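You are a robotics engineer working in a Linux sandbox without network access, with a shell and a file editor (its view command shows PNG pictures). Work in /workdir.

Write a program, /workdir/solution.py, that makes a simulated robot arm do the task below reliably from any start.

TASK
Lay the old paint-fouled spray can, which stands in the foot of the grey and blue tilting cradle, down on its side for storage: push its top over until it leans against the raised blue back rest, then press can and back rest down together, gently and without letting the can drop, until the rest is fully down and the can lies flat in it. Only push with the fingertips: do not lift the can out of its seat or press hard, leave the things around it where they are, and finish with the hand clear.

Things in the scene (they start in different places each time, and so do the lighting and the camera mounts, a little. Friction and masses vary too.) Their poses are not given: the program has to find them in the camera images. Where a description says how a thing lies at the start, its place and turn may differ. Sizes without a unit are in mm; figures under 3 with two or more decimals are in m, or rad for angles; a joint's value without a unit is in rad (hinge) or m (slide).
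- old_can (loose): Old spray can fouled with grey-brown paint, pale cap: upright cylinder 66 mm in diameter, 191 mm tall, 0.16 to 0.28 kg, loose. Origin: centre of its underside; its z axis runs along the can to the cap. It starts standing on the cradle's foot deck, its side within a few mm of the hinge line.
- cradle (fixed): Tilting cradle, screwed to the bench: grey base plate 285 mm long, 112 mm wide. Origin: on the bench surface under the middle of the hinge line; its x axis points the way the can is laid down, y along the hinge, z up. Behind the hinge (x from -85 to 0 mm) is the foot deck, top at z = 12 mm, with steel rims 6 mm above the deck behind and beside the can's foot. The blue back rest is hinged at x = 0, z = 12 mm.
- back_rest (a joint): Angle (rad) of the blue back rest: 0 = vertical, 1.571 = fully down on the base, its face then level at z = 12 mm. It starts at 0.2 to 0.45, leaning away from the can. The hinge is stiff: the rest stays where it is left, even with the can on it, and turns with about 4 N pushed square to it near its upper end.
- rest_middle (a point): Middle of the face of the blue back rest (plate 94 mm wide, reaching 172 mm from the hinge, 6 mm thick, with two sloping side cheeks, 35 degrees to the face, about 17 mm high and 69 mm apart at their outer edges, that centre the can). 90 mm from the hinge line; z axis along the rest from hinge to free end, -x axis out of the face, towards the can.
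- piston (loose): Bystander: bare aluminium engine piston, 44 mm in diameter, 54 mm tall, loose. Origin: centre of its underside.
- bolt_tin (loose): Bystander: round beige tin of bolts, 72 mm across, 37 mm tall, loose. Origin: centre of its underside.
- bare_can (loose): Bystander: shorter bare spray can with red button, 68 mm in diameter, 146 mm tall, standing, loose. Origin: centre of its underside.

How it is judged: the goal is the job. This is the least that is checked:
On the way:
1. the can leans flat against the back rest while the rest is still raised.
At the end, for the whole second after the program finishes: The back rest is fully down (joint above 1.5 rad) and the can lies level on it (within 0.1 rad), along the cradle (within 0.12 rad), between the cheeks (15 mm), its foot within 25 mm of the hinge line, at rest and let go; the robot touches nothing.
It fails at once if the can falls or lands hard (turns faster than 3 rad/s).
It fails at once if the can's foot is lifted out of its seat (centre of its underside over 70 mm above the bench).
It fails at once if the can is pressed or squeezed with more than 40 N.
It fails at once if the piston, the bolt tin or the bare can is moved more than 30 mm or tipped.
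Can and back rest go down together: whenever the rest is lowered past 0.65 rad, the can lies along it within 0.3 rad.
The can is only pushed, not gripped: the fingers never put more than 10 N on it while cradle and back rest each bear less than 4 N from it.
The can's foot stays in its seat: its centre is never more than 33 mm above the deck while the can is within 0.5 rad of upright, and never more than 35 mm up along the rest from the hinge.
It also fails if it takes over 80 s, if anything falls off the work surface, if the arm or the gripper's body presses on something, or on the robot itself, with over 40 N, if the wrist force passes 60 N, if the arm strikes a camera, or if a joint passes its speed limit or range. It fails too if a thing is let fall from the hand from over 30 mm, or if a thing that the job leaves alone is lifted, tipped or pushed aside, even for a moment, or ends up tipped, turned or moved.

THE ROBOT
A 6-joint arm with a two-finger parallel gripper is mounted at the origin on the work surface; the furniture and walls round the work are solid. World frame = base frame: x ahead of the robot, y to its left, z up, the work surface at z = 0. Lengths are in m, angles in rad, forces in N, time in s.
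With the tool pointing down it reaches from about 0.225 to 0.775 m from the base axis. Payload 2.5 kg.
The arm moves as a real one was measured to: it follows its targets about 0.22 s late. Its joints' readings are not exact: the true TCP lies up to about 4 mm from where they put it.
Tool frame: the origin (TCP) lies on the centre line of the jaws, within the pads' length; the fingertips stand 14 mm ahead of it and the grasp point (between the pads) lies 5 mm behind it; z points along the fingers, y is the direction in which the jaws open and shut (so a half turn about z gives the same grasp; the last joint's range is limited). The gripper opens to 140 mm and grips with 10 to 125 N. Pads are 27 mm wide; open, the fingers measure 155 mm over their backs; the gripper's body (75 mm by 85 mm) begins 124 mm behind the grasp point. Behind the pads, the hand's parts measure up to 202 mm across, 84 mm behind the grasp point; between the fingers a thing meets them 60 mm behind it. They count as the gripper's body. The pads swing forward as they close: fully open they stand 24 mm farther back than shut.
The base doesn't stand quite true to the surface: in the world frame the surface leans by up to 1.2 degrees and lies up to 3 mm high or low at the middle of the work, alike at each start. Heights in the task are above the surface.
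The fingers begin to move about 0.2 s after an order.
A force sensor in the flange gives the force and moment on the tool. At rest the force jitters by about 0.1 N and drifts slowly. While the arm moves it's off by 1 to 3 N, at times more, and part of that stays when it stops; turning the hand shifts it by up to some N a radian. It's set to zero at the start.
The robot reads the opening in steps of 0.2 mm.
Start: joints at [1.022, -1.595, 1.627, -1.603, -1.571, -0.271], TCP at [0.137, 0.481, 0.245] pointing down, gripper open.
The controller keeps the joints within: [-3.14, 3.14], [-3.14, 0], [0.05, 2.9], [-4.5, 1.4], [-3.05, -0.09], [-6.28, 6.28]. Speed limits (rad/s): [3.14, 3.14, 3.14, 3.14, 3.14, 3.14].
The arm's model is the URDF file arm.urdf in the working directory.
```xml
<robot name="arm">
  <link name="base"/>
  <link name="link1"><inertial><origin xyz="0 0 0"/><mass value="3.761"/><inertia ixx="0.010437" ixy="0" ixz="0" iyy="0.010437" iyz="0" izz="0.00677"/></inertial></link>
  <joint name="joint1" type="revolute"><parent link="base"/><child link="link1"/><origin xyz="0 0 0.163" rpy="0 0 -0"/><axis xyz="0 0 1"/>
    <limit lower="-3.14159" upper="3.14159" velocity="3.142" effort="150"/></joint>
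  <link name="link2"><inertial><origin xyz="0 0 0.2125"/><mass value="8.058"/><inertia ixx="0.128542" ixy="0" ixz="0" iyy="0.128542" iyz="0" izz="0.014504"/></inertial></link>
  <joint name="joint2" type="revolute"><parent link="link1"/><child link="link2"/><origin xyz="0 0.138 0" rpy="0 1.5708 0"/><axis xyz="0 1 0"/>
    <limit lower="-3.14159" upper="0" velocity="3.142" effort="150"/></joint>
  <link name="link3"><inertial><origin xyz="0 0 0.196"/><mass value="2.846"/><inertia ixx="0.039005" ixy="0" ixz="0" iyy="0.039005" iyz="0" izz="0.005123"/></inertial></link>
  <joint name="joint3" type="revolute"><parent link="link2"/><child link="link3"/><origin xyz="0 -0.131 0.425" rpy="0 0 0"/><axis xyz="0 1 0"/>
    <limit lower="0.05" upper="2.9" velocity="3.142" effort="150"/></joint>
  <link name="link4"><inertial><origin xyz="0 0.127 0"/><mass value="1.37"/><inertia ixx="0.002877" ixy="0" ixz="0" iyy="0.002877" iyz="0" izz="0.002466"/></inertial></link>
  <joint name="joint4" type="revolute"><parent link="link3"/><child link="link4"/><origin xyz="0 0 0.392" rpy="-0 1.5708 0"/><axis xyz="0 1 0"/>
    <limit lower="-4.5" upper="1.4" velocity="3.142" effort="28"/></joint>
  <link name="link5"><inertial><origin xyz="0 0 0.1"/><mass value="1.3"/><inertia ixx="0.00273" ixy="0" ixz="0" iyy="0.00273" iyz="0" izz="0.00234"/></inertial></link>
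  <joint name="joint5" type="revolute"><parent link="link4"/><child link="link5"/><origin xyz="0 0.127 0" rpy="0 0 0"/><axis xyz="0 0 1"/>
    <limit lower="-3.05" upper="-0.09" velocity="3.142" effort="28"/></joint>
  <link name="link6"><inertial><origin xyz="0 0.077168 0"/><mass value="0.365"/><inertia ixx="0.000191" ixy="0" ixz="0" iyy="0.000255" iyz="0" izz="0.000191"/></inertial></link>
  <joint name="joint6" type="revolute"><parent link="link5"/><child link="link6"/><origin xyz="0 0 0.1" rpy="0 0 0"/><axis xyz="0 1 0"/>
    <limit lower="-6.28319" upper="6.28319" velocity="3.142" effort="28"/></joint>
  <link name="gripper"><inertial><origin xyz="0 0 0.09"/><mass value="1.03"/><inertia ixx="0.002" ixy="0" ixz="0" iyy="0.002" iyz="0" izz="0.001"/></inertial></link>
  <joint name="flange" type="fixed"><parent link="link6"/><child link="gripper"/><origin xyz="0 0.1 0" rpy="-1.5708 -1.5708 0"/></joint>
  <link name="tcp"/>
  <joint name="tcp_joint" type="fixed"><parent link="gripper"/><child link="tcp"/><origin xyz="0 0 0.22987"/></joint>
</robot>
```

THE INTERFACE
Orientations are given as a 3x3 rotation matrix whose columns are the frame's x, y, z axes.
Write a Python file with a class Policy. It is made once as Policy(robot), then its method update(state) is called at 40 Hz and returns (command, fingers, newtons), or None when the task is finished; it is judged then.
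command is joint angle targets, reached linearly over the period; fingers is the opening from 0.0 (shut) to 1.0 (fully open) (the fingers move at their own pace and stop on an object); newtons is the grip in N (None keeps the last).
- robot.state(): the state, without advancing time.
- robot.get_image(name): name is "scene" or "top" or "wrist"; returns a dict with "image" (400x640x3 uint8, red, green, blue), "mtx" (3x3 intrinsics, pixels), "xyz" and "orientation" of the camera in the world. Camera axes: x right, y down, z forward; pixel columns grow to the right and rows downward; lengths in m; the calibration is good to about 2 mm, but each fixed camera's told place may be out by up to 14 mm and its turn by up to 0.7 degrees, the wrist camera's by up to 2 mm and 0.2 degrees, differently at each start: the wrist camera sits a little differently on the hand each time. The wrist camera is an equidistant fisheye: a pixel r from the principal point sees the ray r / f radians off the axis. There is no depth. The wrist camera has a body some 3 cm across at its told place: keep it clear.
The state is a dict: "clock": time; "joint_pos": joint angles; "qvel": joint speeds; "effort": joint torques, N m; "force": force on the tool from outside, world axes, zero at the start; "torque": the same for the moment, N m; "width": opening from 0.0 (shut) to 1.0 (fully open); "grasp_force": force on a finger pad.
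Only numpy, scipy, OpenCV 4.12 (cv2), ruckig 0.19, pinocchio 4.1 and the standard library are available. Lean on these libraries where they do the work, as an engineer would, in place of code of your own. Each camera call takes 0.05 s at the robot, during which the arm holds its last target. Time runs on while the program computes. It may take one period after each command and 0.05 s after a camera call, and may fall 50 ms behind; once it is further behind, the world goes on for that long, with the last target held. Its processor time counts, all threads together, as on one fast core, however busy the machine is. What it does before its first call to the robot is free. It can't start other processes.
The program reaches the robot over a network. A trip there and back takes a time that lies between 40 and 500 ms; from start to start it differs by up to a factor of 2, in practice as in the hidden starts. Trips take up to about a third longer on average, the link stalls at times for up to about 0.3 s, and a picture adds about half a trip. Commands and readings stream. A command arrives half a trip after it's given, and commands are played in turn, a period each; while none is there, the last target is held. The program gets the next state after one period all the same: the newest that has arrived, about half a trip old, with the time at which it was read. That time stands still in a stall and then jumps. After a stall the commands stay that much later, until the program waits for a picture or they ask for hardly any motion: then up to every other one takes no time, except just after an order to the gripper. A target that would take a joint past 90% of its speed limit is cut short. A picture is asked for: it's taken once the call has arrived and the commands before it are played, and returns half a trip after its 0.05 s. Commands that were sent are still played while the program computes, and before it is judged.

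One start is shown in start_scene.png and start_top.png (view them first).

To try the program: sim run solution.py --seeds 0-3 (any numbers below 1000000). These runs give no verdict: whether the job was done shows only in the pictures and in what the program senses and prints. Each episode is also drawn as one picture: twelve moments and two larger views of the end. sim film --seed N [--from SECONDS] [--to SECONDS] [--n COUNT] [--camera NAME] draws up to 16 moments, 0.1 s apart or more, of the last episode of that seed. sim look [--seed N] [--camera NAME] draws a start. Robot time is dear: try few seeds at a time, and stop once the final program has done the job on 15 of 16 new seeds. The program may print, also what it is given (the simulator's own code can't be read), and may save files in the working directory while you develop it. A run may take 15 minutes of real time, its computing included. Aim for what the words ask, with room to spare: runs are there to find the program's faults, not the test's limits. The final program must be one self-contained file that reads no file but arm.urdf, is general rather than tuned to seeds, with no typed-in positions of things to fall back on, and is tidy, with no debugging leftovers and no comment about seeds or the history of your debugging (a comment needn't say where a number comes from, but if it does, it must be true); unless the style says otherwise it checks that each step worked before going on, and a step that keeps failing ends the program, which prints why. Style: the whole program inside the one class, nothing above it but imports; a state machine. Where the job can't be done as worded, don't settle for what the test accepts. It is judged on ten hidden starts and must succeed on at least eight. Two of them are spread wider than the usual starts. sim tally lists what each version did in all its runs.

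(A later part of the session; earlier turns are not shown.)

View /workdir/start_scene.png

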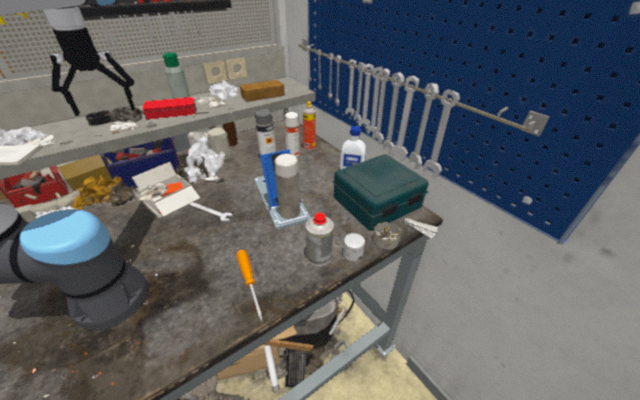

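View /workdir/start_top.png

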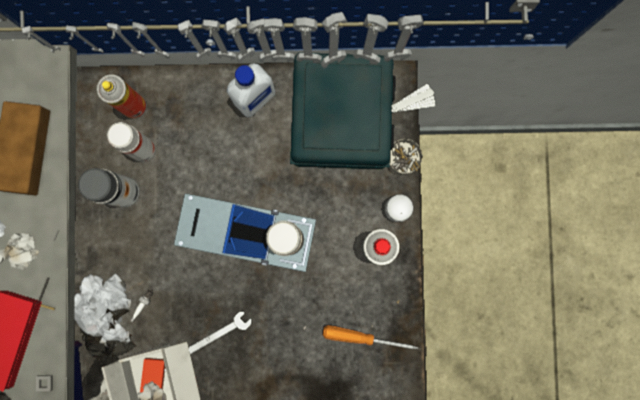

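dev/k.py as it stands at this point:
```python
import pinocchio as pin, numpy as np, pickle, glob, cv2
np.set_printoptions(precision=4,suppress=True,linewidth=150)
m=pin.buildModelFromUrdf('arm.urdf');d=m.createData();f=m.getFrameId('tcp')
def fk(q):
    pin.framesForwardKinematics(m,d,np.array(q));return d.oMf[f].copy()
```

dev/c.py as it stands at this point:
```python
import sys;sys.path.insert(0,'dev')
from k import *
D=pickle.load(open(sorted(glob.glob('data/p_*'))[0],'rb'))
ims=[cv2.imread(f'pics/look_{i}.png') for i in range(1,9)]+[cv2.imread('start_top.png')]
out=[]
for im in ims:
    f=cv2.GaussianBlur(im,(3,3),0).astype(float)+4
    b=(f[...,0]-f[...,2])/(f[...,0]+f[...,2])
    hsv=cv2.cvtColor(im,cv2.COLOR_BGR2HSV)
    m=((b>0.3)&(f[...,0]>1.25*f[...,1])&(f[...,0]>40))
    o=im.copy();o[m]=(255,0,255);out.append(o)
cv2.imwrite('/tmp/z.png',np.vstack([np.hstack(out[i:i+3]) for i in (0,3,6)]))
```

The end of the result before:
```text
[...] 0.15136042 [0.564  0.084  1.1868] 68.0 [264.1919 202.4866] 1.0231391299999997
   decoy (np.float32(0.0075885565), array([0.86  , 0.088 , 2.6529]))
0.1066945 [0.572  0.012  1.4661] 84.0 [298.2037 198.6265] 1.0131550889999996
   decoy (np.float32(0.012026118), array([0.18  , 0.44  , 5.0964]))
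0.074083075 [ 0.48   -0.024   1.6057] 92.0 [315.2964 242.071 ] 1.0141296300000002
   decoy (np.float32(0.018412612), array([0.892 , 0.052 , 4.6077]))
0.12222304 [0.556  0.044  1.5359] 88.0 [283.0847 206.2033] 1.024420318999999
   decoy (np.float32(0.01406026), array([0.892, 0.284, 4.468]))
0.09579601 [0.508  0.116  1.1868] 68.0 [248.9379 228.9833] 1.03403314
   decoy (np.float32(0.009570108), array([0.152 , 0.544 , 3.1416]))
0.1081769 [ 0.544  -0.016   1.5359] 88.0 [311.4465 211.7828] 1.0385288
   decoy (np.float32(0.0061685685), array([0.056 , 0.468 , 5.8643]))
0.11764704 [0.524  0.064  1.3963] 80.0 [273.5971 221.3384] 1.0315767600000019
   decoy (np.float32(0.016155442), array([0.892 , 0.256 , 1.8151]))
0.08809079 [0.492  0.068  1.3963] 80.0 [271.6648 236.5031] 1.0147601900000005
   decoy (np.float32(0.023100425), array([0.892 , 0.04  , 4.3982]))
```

```bash
cd /workdir; (sed '/^if __name__/,$d' dev/coarse.py; cat <<'E'
import pinocchio as pin, pickle, time
from scipy.spatial.transform import Rotation as Rot
class Policy:
    def __init__(s, robot):
        s.r=robot; s.m=pin.buildModelFromUrdf('arm.urdf'); s.d=s.m.createData(); s.f=s.m.getFrameId('tcp'); s.g=s.run(); s.D={}
    def fk(s,q):
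        pin.framesForwardKinematics(s.m,s.d,q); return s.d.oMf[s.f].copy()
    def ik(s,T,q):
        for _ in range(60):
            e=pin.log(s.fk(q).actInv(T)).vector
            if np.linalg.norm(e)<1e-6: break
            dq=np.linalg.solve(pin.computeFrameJacobian(s.m,s.d,q,s.f),e); q=q+dq*min(1,.3/abs(dq).max())
        return q
    def go(s,T,dur):
        q0=s.q; q1=s.ik(T,q0)
        for u in np.linspace(0,1,int(dur*40)):
            s.q=q0+(q1-q0)*(10*u**3-15*u**4+6*u**5); yield
    def look(s,n):
        for i in range(100):
            yield
            if abs(s.st['joint_pos']-s.q).max()<5e-4: break
        v=s.r.get_image('wrist'); v['fisheye']=True; v['q']=s.st['joint_pos']; s.D[n]=v
        print(n,i,s.st['clock'],s.q.round(2),(s.st['joint_pos']-s.q).round(4),s.st['force'].round(2))
    def run(s):
        s.q=s.st['joint_pos'].copy()
        s.D['top']=s.r.get_image('top'); sc,p=coarse(s.D['top']); s.D['p']=p; print(sc,p)
        C=pin.SE3(Rot.from_euler('z',p[2]).as_matrix(),np.array([p[0],p[1],0]))
        def H(x,y,z,phi):
            zz=np.array([np.sin(phi),0,-np.cos(phi)]); xx=np.array([0,-1.,0])
            return C*pin.SE3(np.c_[xx,np.cross(zz,xx),zz],np.array([x,y,z]))
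        T=s.fk(s.q); T.translation[2]+=0.1
        yield from s.go(T,1)
        yield from s.go(H(0.05,0.03,0.29,0),2.5); yield from s.look('a')
        yield from s.go(H(-0.06,0.0,0.27,0.5),1.5); yield from s.look('b')
        yield from s.go(H(-0.125,0,0.2,0.87),1.5); yield from s.look('c')
        pickle.dump(s.D,open('data/v_%d.pkl'%(time.time()*1000%1e8),'wb'))
    def update(s, st):
        s.st=st
        try: next(s.g)
        except StopIteration: return None
        return s.q,0.0,60
E
) > dev/views.py; sim run dev/views.py --seeds 1-2; sim run dev/views.py --seeds 6; python3 -c "
import pickle,glob,cv2,numpy as np
cv2.imwrite('/tmp/z.png',np.vstack([np.hstack([pickle.load(open(p,'rb'))[n]['image'] for n in 'abc']) for p in sorted(glob.glob('data/v_*'))])[...,::-1])"
```

View /tmp/z.png

```text
seed 1: ran (12.92 s, 0.94 s of it while the program computed)
  peaks (forces smoothed over 0.04 s; joint_speed as a share of its limit): {'wrist_N': 0.85, 'joint_speed': 0.24}
  printed:
    0.13128369 [0.464      0.104      1.95476876]
    a 28 5.4833 [ 0.01 -1.74  1.64 -1.47 -1.57 -0.37] [ 0.0004  0.0001 -0.0001  0.0001 -0.      0.0001] [-2.98  0.08  0.04]
    b 30 8.2417 [-0.42 -1.45  1.42 -1.17 -1.23 -0.87] [ 0.0003 -0.0002  0.0002 -0.0003 -0.0003  0.0005] [-2.71 -1.04 -1.4 ]
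    c 29 10.9833 [-0.59 -1.13  1.3  -0.96 -1.13 -1.16] [ 0.0002 -0.0004  0.0002 -0.0003 -0.0001  0.0004] [-2.33 -1.16 -2.79]
seed 2: ran (13.95 s, 0.99 s of it while the program computed)
  peaks (forces smoothed over 0.04 s; joint_speed as a share of its limit): {'wrist_N': 1.07, 'joint_speed': 0.24}
  printed:
    0.1779667 [0.552      0.076      1.11701072]
    a 33 5.7667 [ 0.   -1.44  1.35 -1.48 -1.57  0.45] [ 0.0005 -0.0001  0.      0.0001 -0.     -0.0004] [-1.89 -0.72  0.37]
    b 33 8.7333 [-0.55 -1.66  1.72 -1.58 -1.07 -0.1 ] [ 0.0004  0.0002 -0.0003  0.0001 -0.0004  0.0005] [-1.73 -0.6  -1.07]
    c 36 11.8333 [-0.89 -1.6   1.94 -1.45 -0.8  -0.62] [ 0.0003 -0.     -0.0002 -0.0001 -0.0002  0.0005] [-1.46 -0.5  -0.85]
seed 1 drawn, picture: /workdir/pics/film_4_1.png
seed 2 drawn, picture: /workdir/pics/film_4_2.png
2 run
seed 6: ran (13.51 s, 0.85 s of it while the program computed)
  peaks (forces smoothed over 0.04 s; joint_speed as a share of its limit): {'wrist_N': 0.9, 'joint_speed': 0.25}
  printed:
    0.111793555 [0.476      0.092      1.18682389]
    a 29 5.4833 [ 0.03 -1.62  1.53 -1.49 -1.57  0.42] [ 0.0005  0.     -0.0001  0.0001  0.     -0.0004] [ 1.17 -3.87  0.37]
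    b 33 8.475 [-0.61 -1.82  1.83 -1.46 -1.08 -0.25] [ 0.0004  0.0001 -0.0002 -0.     -0.0004  0.0005] [ 1.46 -3.23  0.06]
    c 35 11.4083 [-0.98 -1.71  2.01 -1.29 -0.89 -0.81] [ 0.0003 -0.0001 -0.0001 -0.0002 -0.0002  0.0005] [ 1.73 -3.04  0.52]
seed 6 drawn, picture: /workdir/pics/film_5_6.png
1 run
```

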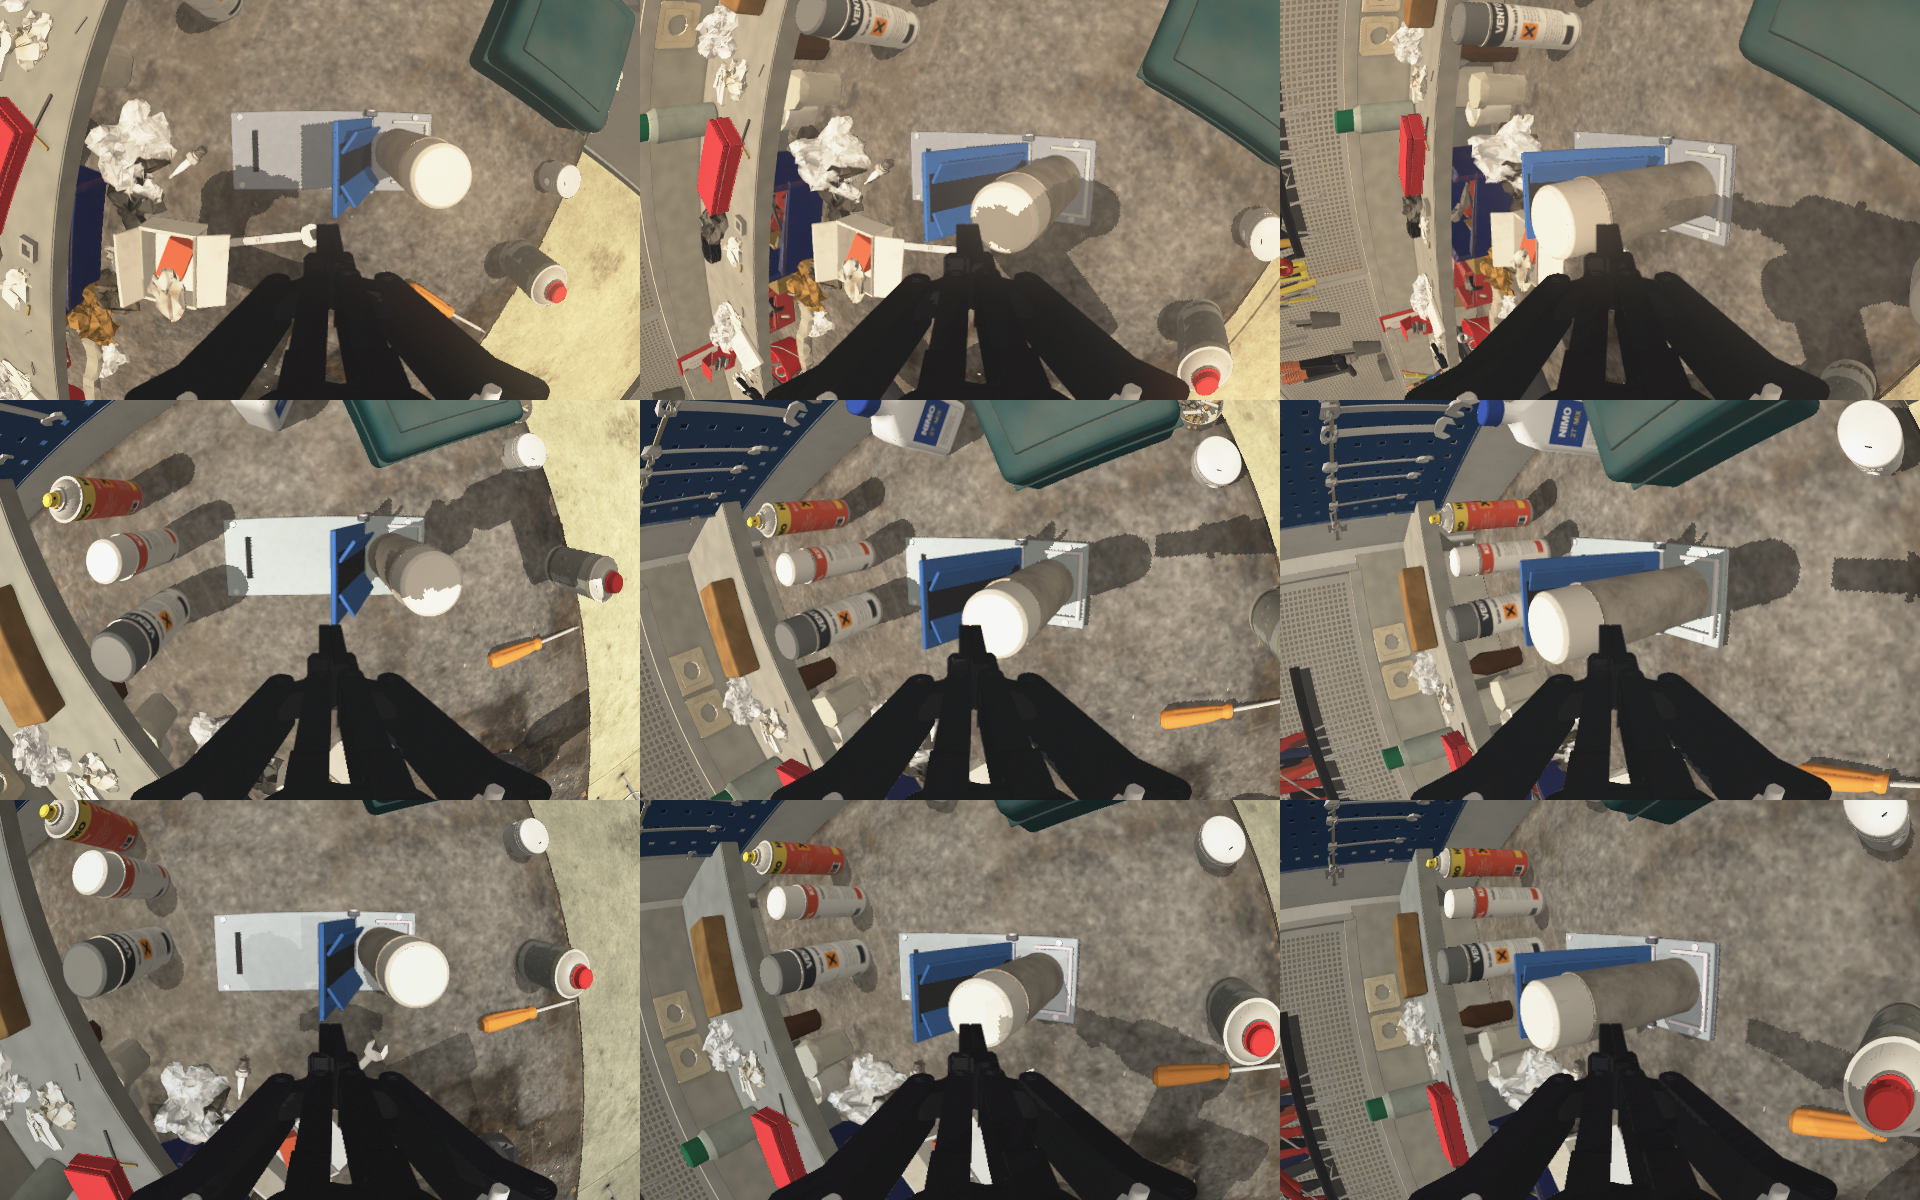

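```bash
cd /workdir; python3 -c "
import pickle,glob,cv2,numpy as np
P=[pickle.load(open(p,'rb')) for p in sorted(glob.glob('data/v_*'))]
cv2.imwrite('/tmp/z.png',np.vstack([np.hstack([cv2.resize(D[n]['image'][100:280,205:485],None,fx=3.4,fy=3.4,interpolation=cv2.INTER_CUBIC) for D in (P[0],P[2])]) for n in 'abc'])[...,::-1])"
```

View /tmp/z.png

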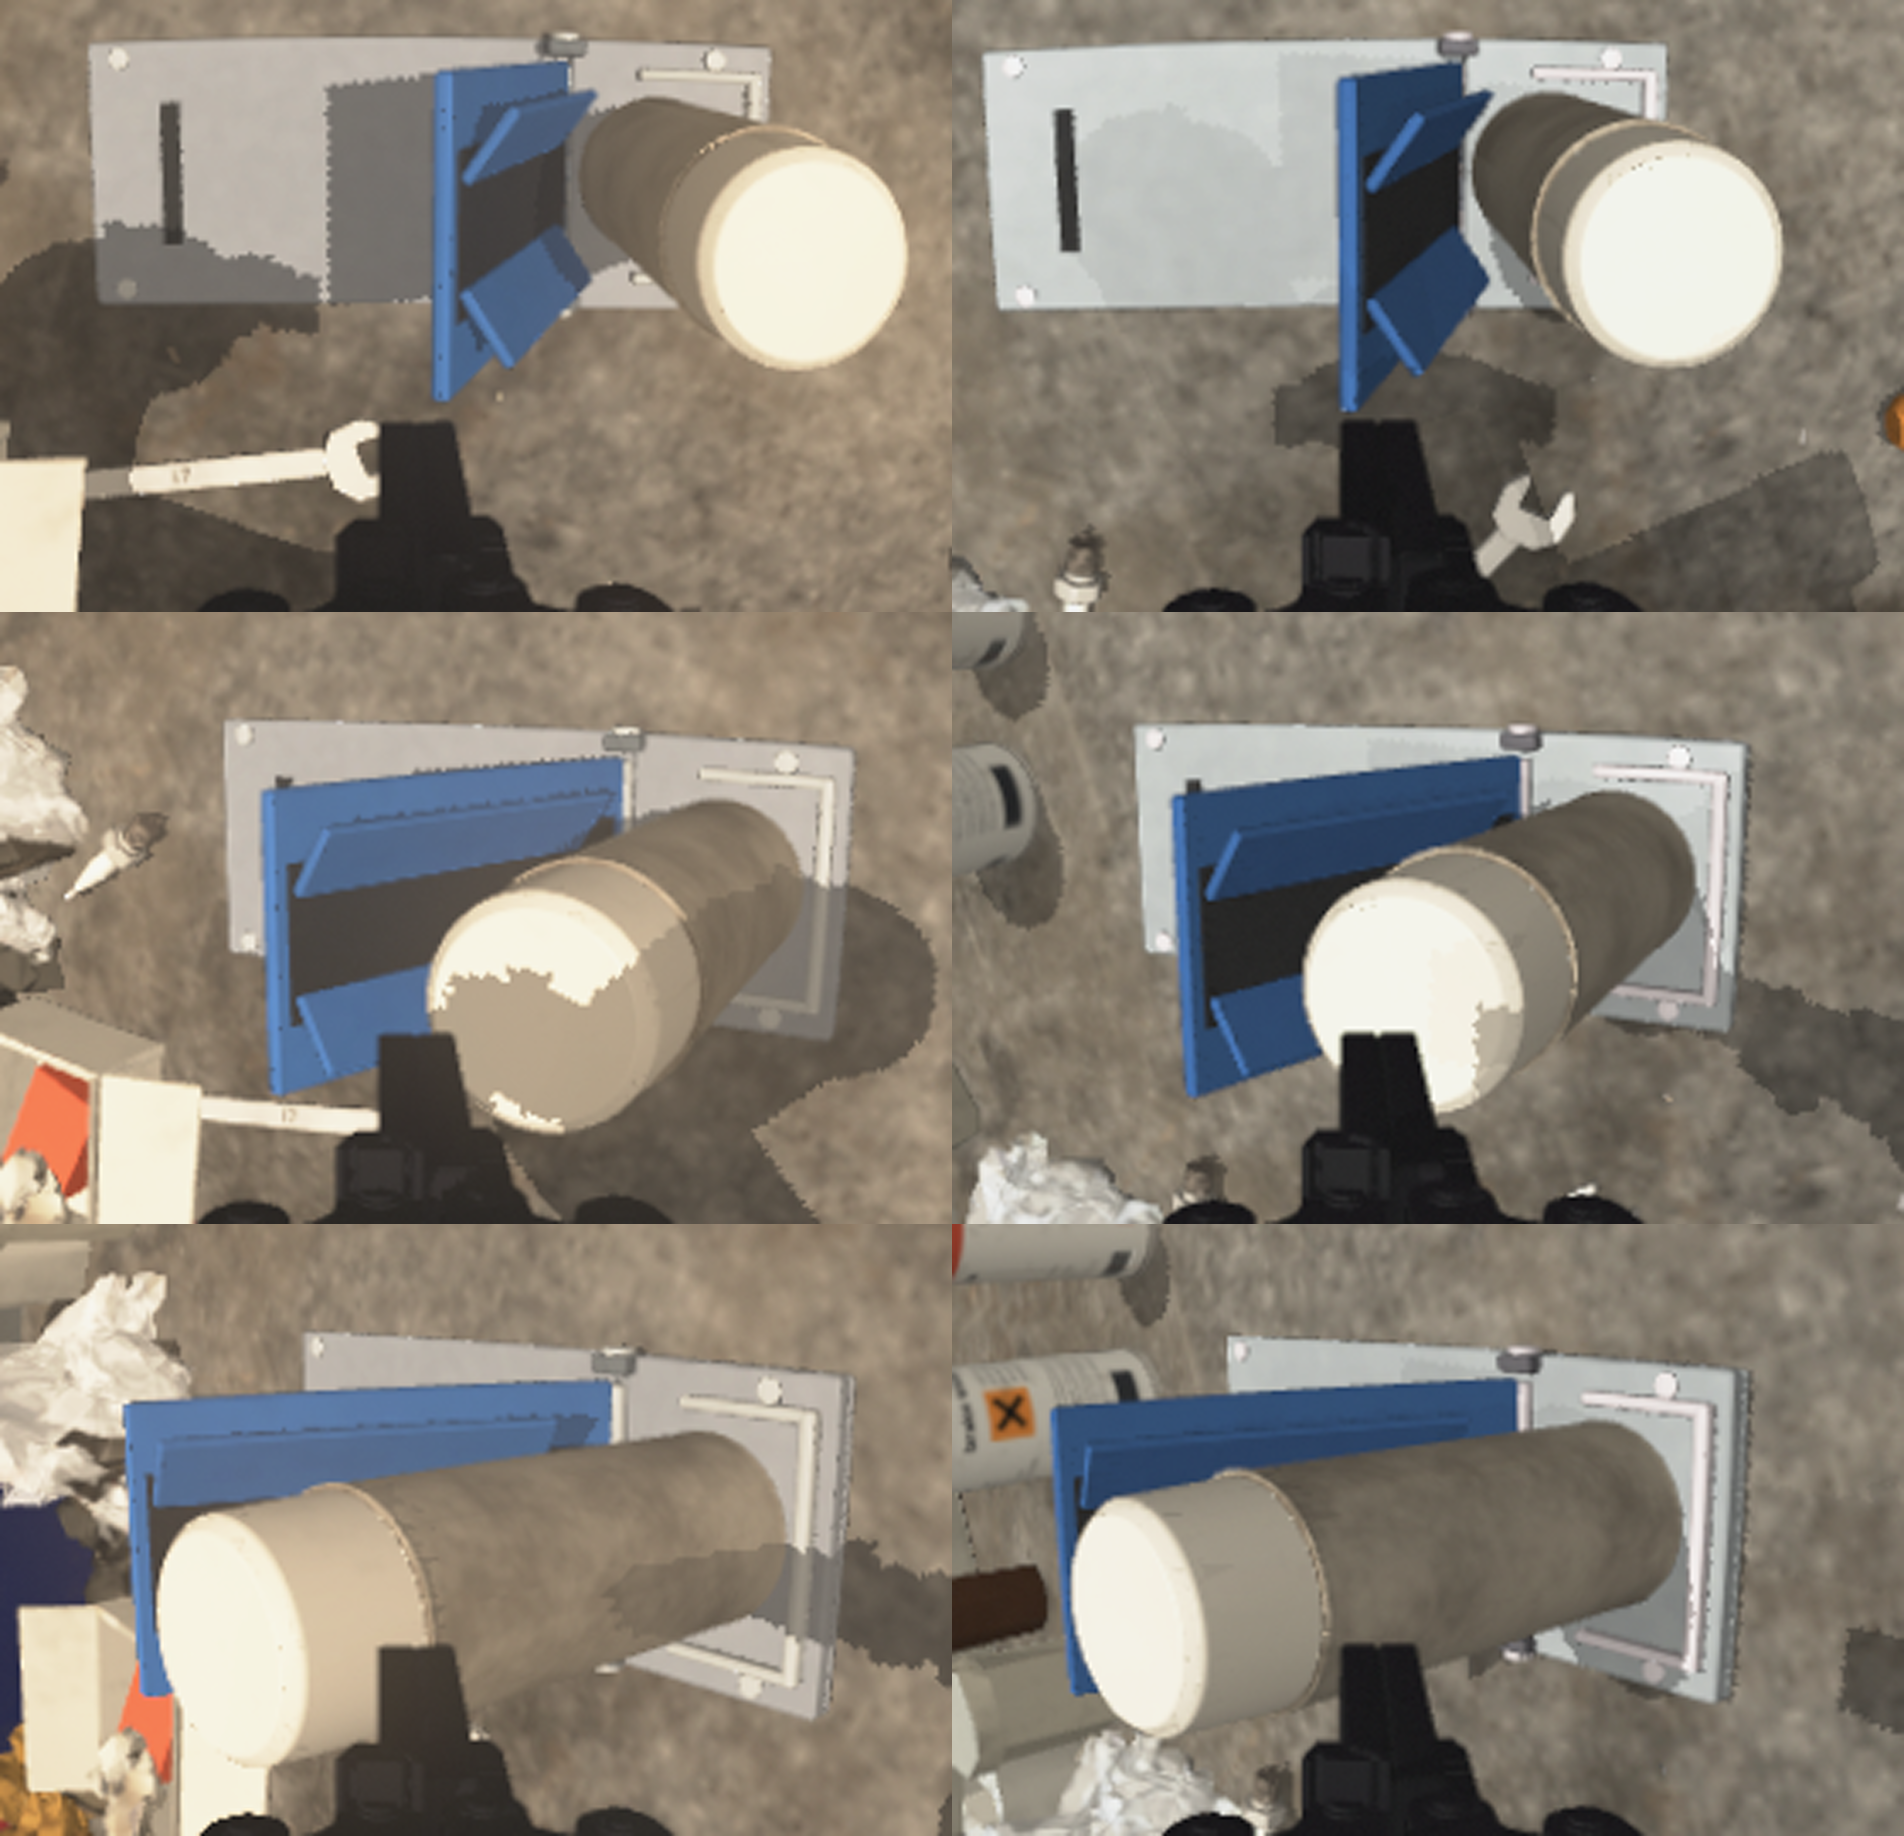

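```bash
cd /workdir; cat > solution.py <<'E'
from collections import deque
from itertools import product

import cv2
import numpy as np
import pinocchio as pin
from ruckig import InputParameter, Ruckig, Trajectory
from scipy.ndimage import map_coordinates
from scipy.optimize import least_squares
from scipy.spatial.transform import Rotation


class Policy:
    """Tips the can against the back rest and presses both down with the shut fingertips.

    The top camera finds the cradle roughly; a solid model of cradle, rest and can is then
    fitted to wrist pictures, before the push and again to check each step.  The fingertips'
    wide edge lies across the can and follows an arc about the hinge, and the last
    millimetres are felt with the force sensor.

    Each state is a method that may queue a motion and returns the next state, which runs
    once the arm has finished that motion.
    """

    PERIOD = 0.025
    GRIP = 60.0
    MAX_TRIES = 3

    # Sizes, m.
    CAN_RADIUS, CAN_LENGTH = 0.033, 0.191
    CAP_RADIUS, CAP_START, CAP_BEVEL = 0.0315, 0.149, 0.003
    PLATE_BACK, PLATE_FRONT, PLATE_HALF_WIDTH, PLATE_TOP = -0.085, 0.200, 0.056, 0.005
    DECK_TOP = 0.012
    REST_LENGTH, REST_HALF_WIDTH, REST_THICKNESS = 0.172, 0.047, 0.006
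    TIP_AHEAD, TIP_HALF_THICKNESS = 0.014, 0.0075
    FLAT = np.pi / 2

    # The scene vector: the cradle's pose in the world, the rest's angle, and in the cradle's
    # frame the front point of the can's foot, its tilt towards the rest and its sideways lean.
    X, Y, Z, ROLL, PITCH, YAW, REST, FOOT_X, FOOT_Y, TILT, SIDE = range(11)

    def __init__(self, robot):
        self.robot = robot
        self.model = pin.buildModelFromUrdf("arm.urdf")
        self.data = self.model.createData()
        self.tcp = self.model.getFrameId("tcp")
        self.solids = self.make_solids()

    # ------------------------------------------------------------------ vision

    def make_solids(self):
        """Convex parts, nearest the camera first: (body, vertices, weights on log R, G, B
        of a shade in which the part is brighter than what lies round it)."""
        def box(*spans):
            return np.array(list(product(*spans)))

        def rings(*radii_and_heights):
            a = np.linspace(0, 2 * np.pi, 36, endpoint=False)
            return np.vstack([np.c_[r * np.cos(a), r * np.sin(a), np.full_like(a, z)]
                              for r, z in radii_and_heights])

        width = (-self.PLATE_HALF_WIDTH, self.PLATE_HALF_WIDTH)
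        cap = rings((self.CAP_RADIUS, self.CAP_START),
                    (self.CAP_RADIUS, self.CAN_LENGTH - self.CAP_BEVEL),
                    (self.CAP_RADIUS - self.CAP_BEVEL, self.CAN_LENGTH))
        body = rings((self.CAN_RADIUS, 0), (self.CAN_RADIUS, self.CAP_START))
        rest = box((0, self.REST_THICKNESS), (-self.REST_HALF_WIDTH, self.REST_HALF_WIDTH),
                   (0.004, self.REST_LENGTH))
        deck = box((self.PLATE_BACK, 0), width, (0, self.DECK_TOP))
        plate = box((self.PLATE_BACK, self.PLATE_FRONT), width, (0, self.PLATE_TOP))
        return [("can", cap, (1, 0, 0)), ("can", body, (2, 0, -2.5)), ("rest", rest, (-1, 0, 1)),
                ("cradle", deck, (-2, 0, 3)), ("cradle", plate, (-2, 0, 3))]

    def frames(self, scene):
        """World poses of the three bodies."""
        rpy = pin.rpy.rpyToMatrix
        cradle = pin.SE3(rpy(*scene[self.ROLL:self.YAW + 1]), scene[:3].copy())
        rest = pin.SE3(rpy(0, scene[self.REST], 0), np.array([0, 0, self.DECK_TOP]))
        foot = pin.SE3(rpy(scene[self.SIDE], scene[self.TILT], 0),
                       np.array([scene[self.FOOT_X], scene[self.FOOT_Y], self.DECK_TOP]))
        axis = pin.SE3(np.eye(3), np.array([-self.CAN_RADIUS, 0, 0]))
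        return {"cradle": cradle, "rest": cradle * rest, "can": cradle * foot * axis}

    @staticmethod
    def project(view, points, frame=None):
        """Pixels of points given in the world, or in a frame."""
        if frame is not None:
            points = points @ frame.rotation.T + frame.translation
        rays = (points - view["xyz"]) @ view["orientation"]
        if view["fisheye"]:
            r = np.hypot(rays[..., 0], rays[..., 1]) + 1e-12
            scale = np.arctan2(r, rays[..., 2]) / r
        else:
            scale = 1 / rays[..., 2]
        return rays[..., :2] * scale[..., None] * np.diag(view["mtx"])[:2] + view["mtx"][:2, 2]

    def outlines(self, view, scene):
        """For each solid: visible points of its outline, their pixels and outward normals."""
        frames = self.frames(scene)
        hidden = self.hand_mask(view)
        for body, vertices, weights in self.solids:
            frame = frames[body]
            rays = (vertices @ frame.rotation.T + frame.translation - view["xyz"]) @ view["orientation"]
            hull = cv2.convexHull(np.float32(rays[:, :2] / rays[:, 2:]), returnPoints=False)
            corners = vertices[hull.ravel()]
            points, along = [], []
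            for a, b in zip(corners, np.roll(corners, -1, axis=0)):
                count = int(np.linalg.norm(b - a) / 0.005) + 1
                points.append(a + np.outer((np.arange(count) + 0.5) / count, b - a))
                along.append(np.tile(0.01 * (b - a), (count, 1)))
            points, along = np.vstack(points), np.vstack(along)
            pixels = self.project(view, points, frame)
            tangents = self.project(view, points + along, frame) - pixels
            normals = tangents[:, ::-1] * (1, -1) / np.linalg.norm(tangents, axis=1, keepdims=True)
            seen = map_coordinates(hidden, pixels.T[::-1], order=0, cval=1) == 0
            yield body, weights, points[seen], pixels[seen], normals[seen]
            shape = [np.int32(np.round(pixels))]
            cv2.fillPoly(hidden, shape, 1)
            cv2.polylines(hidden, shape, True, 1, 5)

    @staticmethod
    def hand_mask(view):
        """Where the shut fingers stand in a wrist picture."""
        mask = np.zeros(view["image"].shape[:2], np.uint8)
        shape = [(310, 218), (345, 218), (362, 250), (430, 280), (570, 400),
                 (110, 400), (260, 270), (296, 250)]
        return cv2.fillPoly(mask, [np.int32(shape)], 1)

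    def match_edges(self, view, scene, reach):
        """Looks across the model's outlines, up to reach pixels, for edges in the picture."""
        offsets = np.arange(-reach - 1, reach + 1.1, 0.5)
        matches = []
        for body, weights, points, pixels, normals in self.outlines(view, scene):
            shade = view["log"] @ np.float32(weights)
            probes = pixels[:, None] + normals[:, None] * offsets[:, None]
            profile = map_coordinates(shade, [probes[..., 1], probes[..., 0]], order=1, mode="nearest")
            drop = profile[:, :-4] - profile[:, 4:]
            shift = offsets[2:-2]
            peak = shift[np.argmax(drop * (1 - 0.4 * (shift / reach) ** 2), axis=1)]
            weight = np.maximum(drop, 1e-6) ** 2 * (abs(shift - peak[:, None]) <= 1)
            peak = weight @ shift / weight.sum(axis=1)
            found = drop.max(axis=1) > 0.12
            edges = pixels + normals * peak[:, None]
            matches.append((view, body, points[found], edges[found], normals[found], len(points)))
        return matches

    def fit(self, views, guess, spread, reaches):
        """Fits the scene vector to the views, given a guess and how far each part of it may be
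        out.  Returns it with the share of each solid's outline that lies on an edge."""
        def misses(scene):
            frames = self.frames(scene)
            return [np.sum((self.project(view, points, frames[body]) - edges) * normals, axis=1)
                    for view, body, points, edges, normals, _ in matches]

        def residuals(step):
            miss = np.concatenate(misses(guess + step * spread))
            return np.r_[0.5 * soft * np.sign(miss) * np.sqrt(np.log1p((miss / soft) ** 2)), step]

        step = np.zeros_like(guess)
        for reach in reaches:
            soft = max(reach / 4, 0.7)
            matches = [m for view in views for m in self.match_edges(view, guess + step * spread, reach)]
            step = least_squares(residuals, step, method="lm", ftol=1e-3, max_nfev=150).x
        scene = guess + step * spread
        hits = np.reshape([np.sum(abs(miss) < 1.5) for miss in misses(scene)], (len(views), -1))
        totals = np.reshape([match[-1] for match in matches], (len(views), -1))
        return scene, hits.sum(axis=0) / np.maximum(totals.sum(axis=0), 1)
E
cat > dev/vis.py <<'E'
import sys;sys.path[:0]=['dev','.']
from k import *
import time
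from solution import Policy
P=Policy(None)
def prep(v):
    v['fisheye']=True; v['log']=cv2.GaussianBlur(np.log(v['image'].astype(np.float32)+10),(0,0),0.7); return v
def draw(v,s,k=3,box=(90,290,190,500)):
    im=cv2.resize(v['image'][...,::-1],None,fx=k,fy=k,interpolation=cv2.INTER_CUBIC)
    for b,w,p,px,n in P.outlines(v,s):
        for u,nn in zip(px,n): cv2.circle(im,tuple(np.int32((u+.5)*k)),1,{'can':(0,0,255),'rest':(0,255,255),'cradle':(0,255,0)}[b],-1)
    return im[box[0]*k:box[1]*k,box[2]*k:box[3]*k]
if __name__=='__main__':
  rows=[]
  for p in sorted(glob.glob('data/v_*')):
    D=pickle.load(open(p,'rb')); c=D['p']
    g=np.array([c[0],c[1],0,0,0,c[2],0.33,-0.002,0,0,0]); sp=np.array([.02,.02,.004,.012,.012,.06,.1,.003,.003,.003,.003])
    for ns in ('a','b','ab','abc','ac'):
        t=time.process_time()
        s,q=P.fit([prep(D[n]) for n in ns],g,sp,(24,16,10,6,3,3))
        print(ns.ljust(3),s,q.round(2),round(time.process_time()-t,2))
    rows.append(np.hstack([draw(D[n],s,k=3) for n in 'ac']))
  cv2.imwrite('/tmp/z.png',np.vstack(rows))
E
python3 dev/vis.py
```

View /tmp/z.png

```text
a   [ 0.4724  0.0873 -0.0045 -0.0062  0.0067  1.9532  0.3339 -0.0039 -0.0008  0.0008  0.0007] [0.6  1.   0.67 0.84 1.  ] 0.09
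b   [ 0.4707  0.0871 -0.0043 -0.0049  0.0055  1.9558  0.3421 -0.0034 -0.0007  0.0003  0.0008] [0.76 0.92 1.   0.91 0.99] 0.07
ab  [ 0.4719  0.0872 -0.0031 -0.0069  0.0098  1.9527  0.3306 -0.004  -0.0008  0.0007  0.0009] [0.63 0.96 0.8  0.93 0.99] 0.13
abc [ 0.4714  0.087  -0.002  -0.0072  0.0131  1.9549  0.3255 -0.004  -0.0007 -0.0001  0.0009] [0.44 0.92 0.79 0.94 1.  ] 0.21
ac  [ 0.472   0.0872 -0.0015 -0.0088  0.0139  1.952   0.326  -0.004  -0.0003  0.0005  0.0001] [0.37 0.95 0.7  0.91 0.87] 0.16
a   [ 0.5434  0.0705 -0.0045 -0.0139  0.0023  1.1311  0.2867 -0.0039 -0.0008  0.0004  0.0006] [0.65 1.   0.66 0.92 0.99] 0.08
b   [ 0.5421  0.0705 -0.0034 -0.0128  0.0078  1.133   0.2852 -0.0027 -0.0005  0.001  -0.0003] [0.57 0.88 0.95 0.93 0.99] 0.08
ab  [ 0.5429  0.0704 -0.0035 -0.0135  0.0071  1.1307  0.2837 -0.0036 -0.0007  0.001   0.0009] [0.58 0.95 0.8  0.93 0.99] 0.13
abc [ 0.5425  0.0707 -0.0036 -0.014   0.0072  1.1306  0.2837 -0.0034 -0.0006  0.0009  0.0004] [0.6  0.93 0.82 0.93 0.98] 0.19
ac  [ 0.5427  0.0707 -0.0035 -0.0134  0.005   1.1281  0.2852 -0.0038 -0.0006  0.0002  0.0003] [0.61 0.97 0.68 0.91 0.84] 0.14
a   [ 0.4791  0.0969 -0.0034 -0.0111  0.0048  1.1953  0.2657 -0.0036 -0.0023  0.0007  0.0011] [0.76 1.   0.68 0.91 0.99] 0.09
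b   [ 0.4773  0.0972 -0.0053 -0.0093 -0.0009  1.1977  0.2812 -0.003  -0.0023 -0.0002  0.0006] [0.73 0.96 1.   0.93 0.99] 0.08
ab  [ 0.4782  0.0971 -0.0049 -0.0106  0.0017  1.1933  0.2711 -0.0038 -0.0025  0.0004  0.0012] [0.76 0.99 0.81 0.92 0.99] 0.13
abc [ 0.4775  0.0969 -0.004  -0.0096  0.0022  1.194   0.2722 -0.0034 -0.0023  0.      0.0008] [0.59 0.97 0.85 0.91 0.98] 0.18
ac  [ 0.4778  0.0968 -0.0035 -0.0089  0.0051  1.1891  0.2691 -0.0035 -0.0017  0.0013  0.0009] [0.55 0.98 0.63 0.92 0.78] 0.13
```

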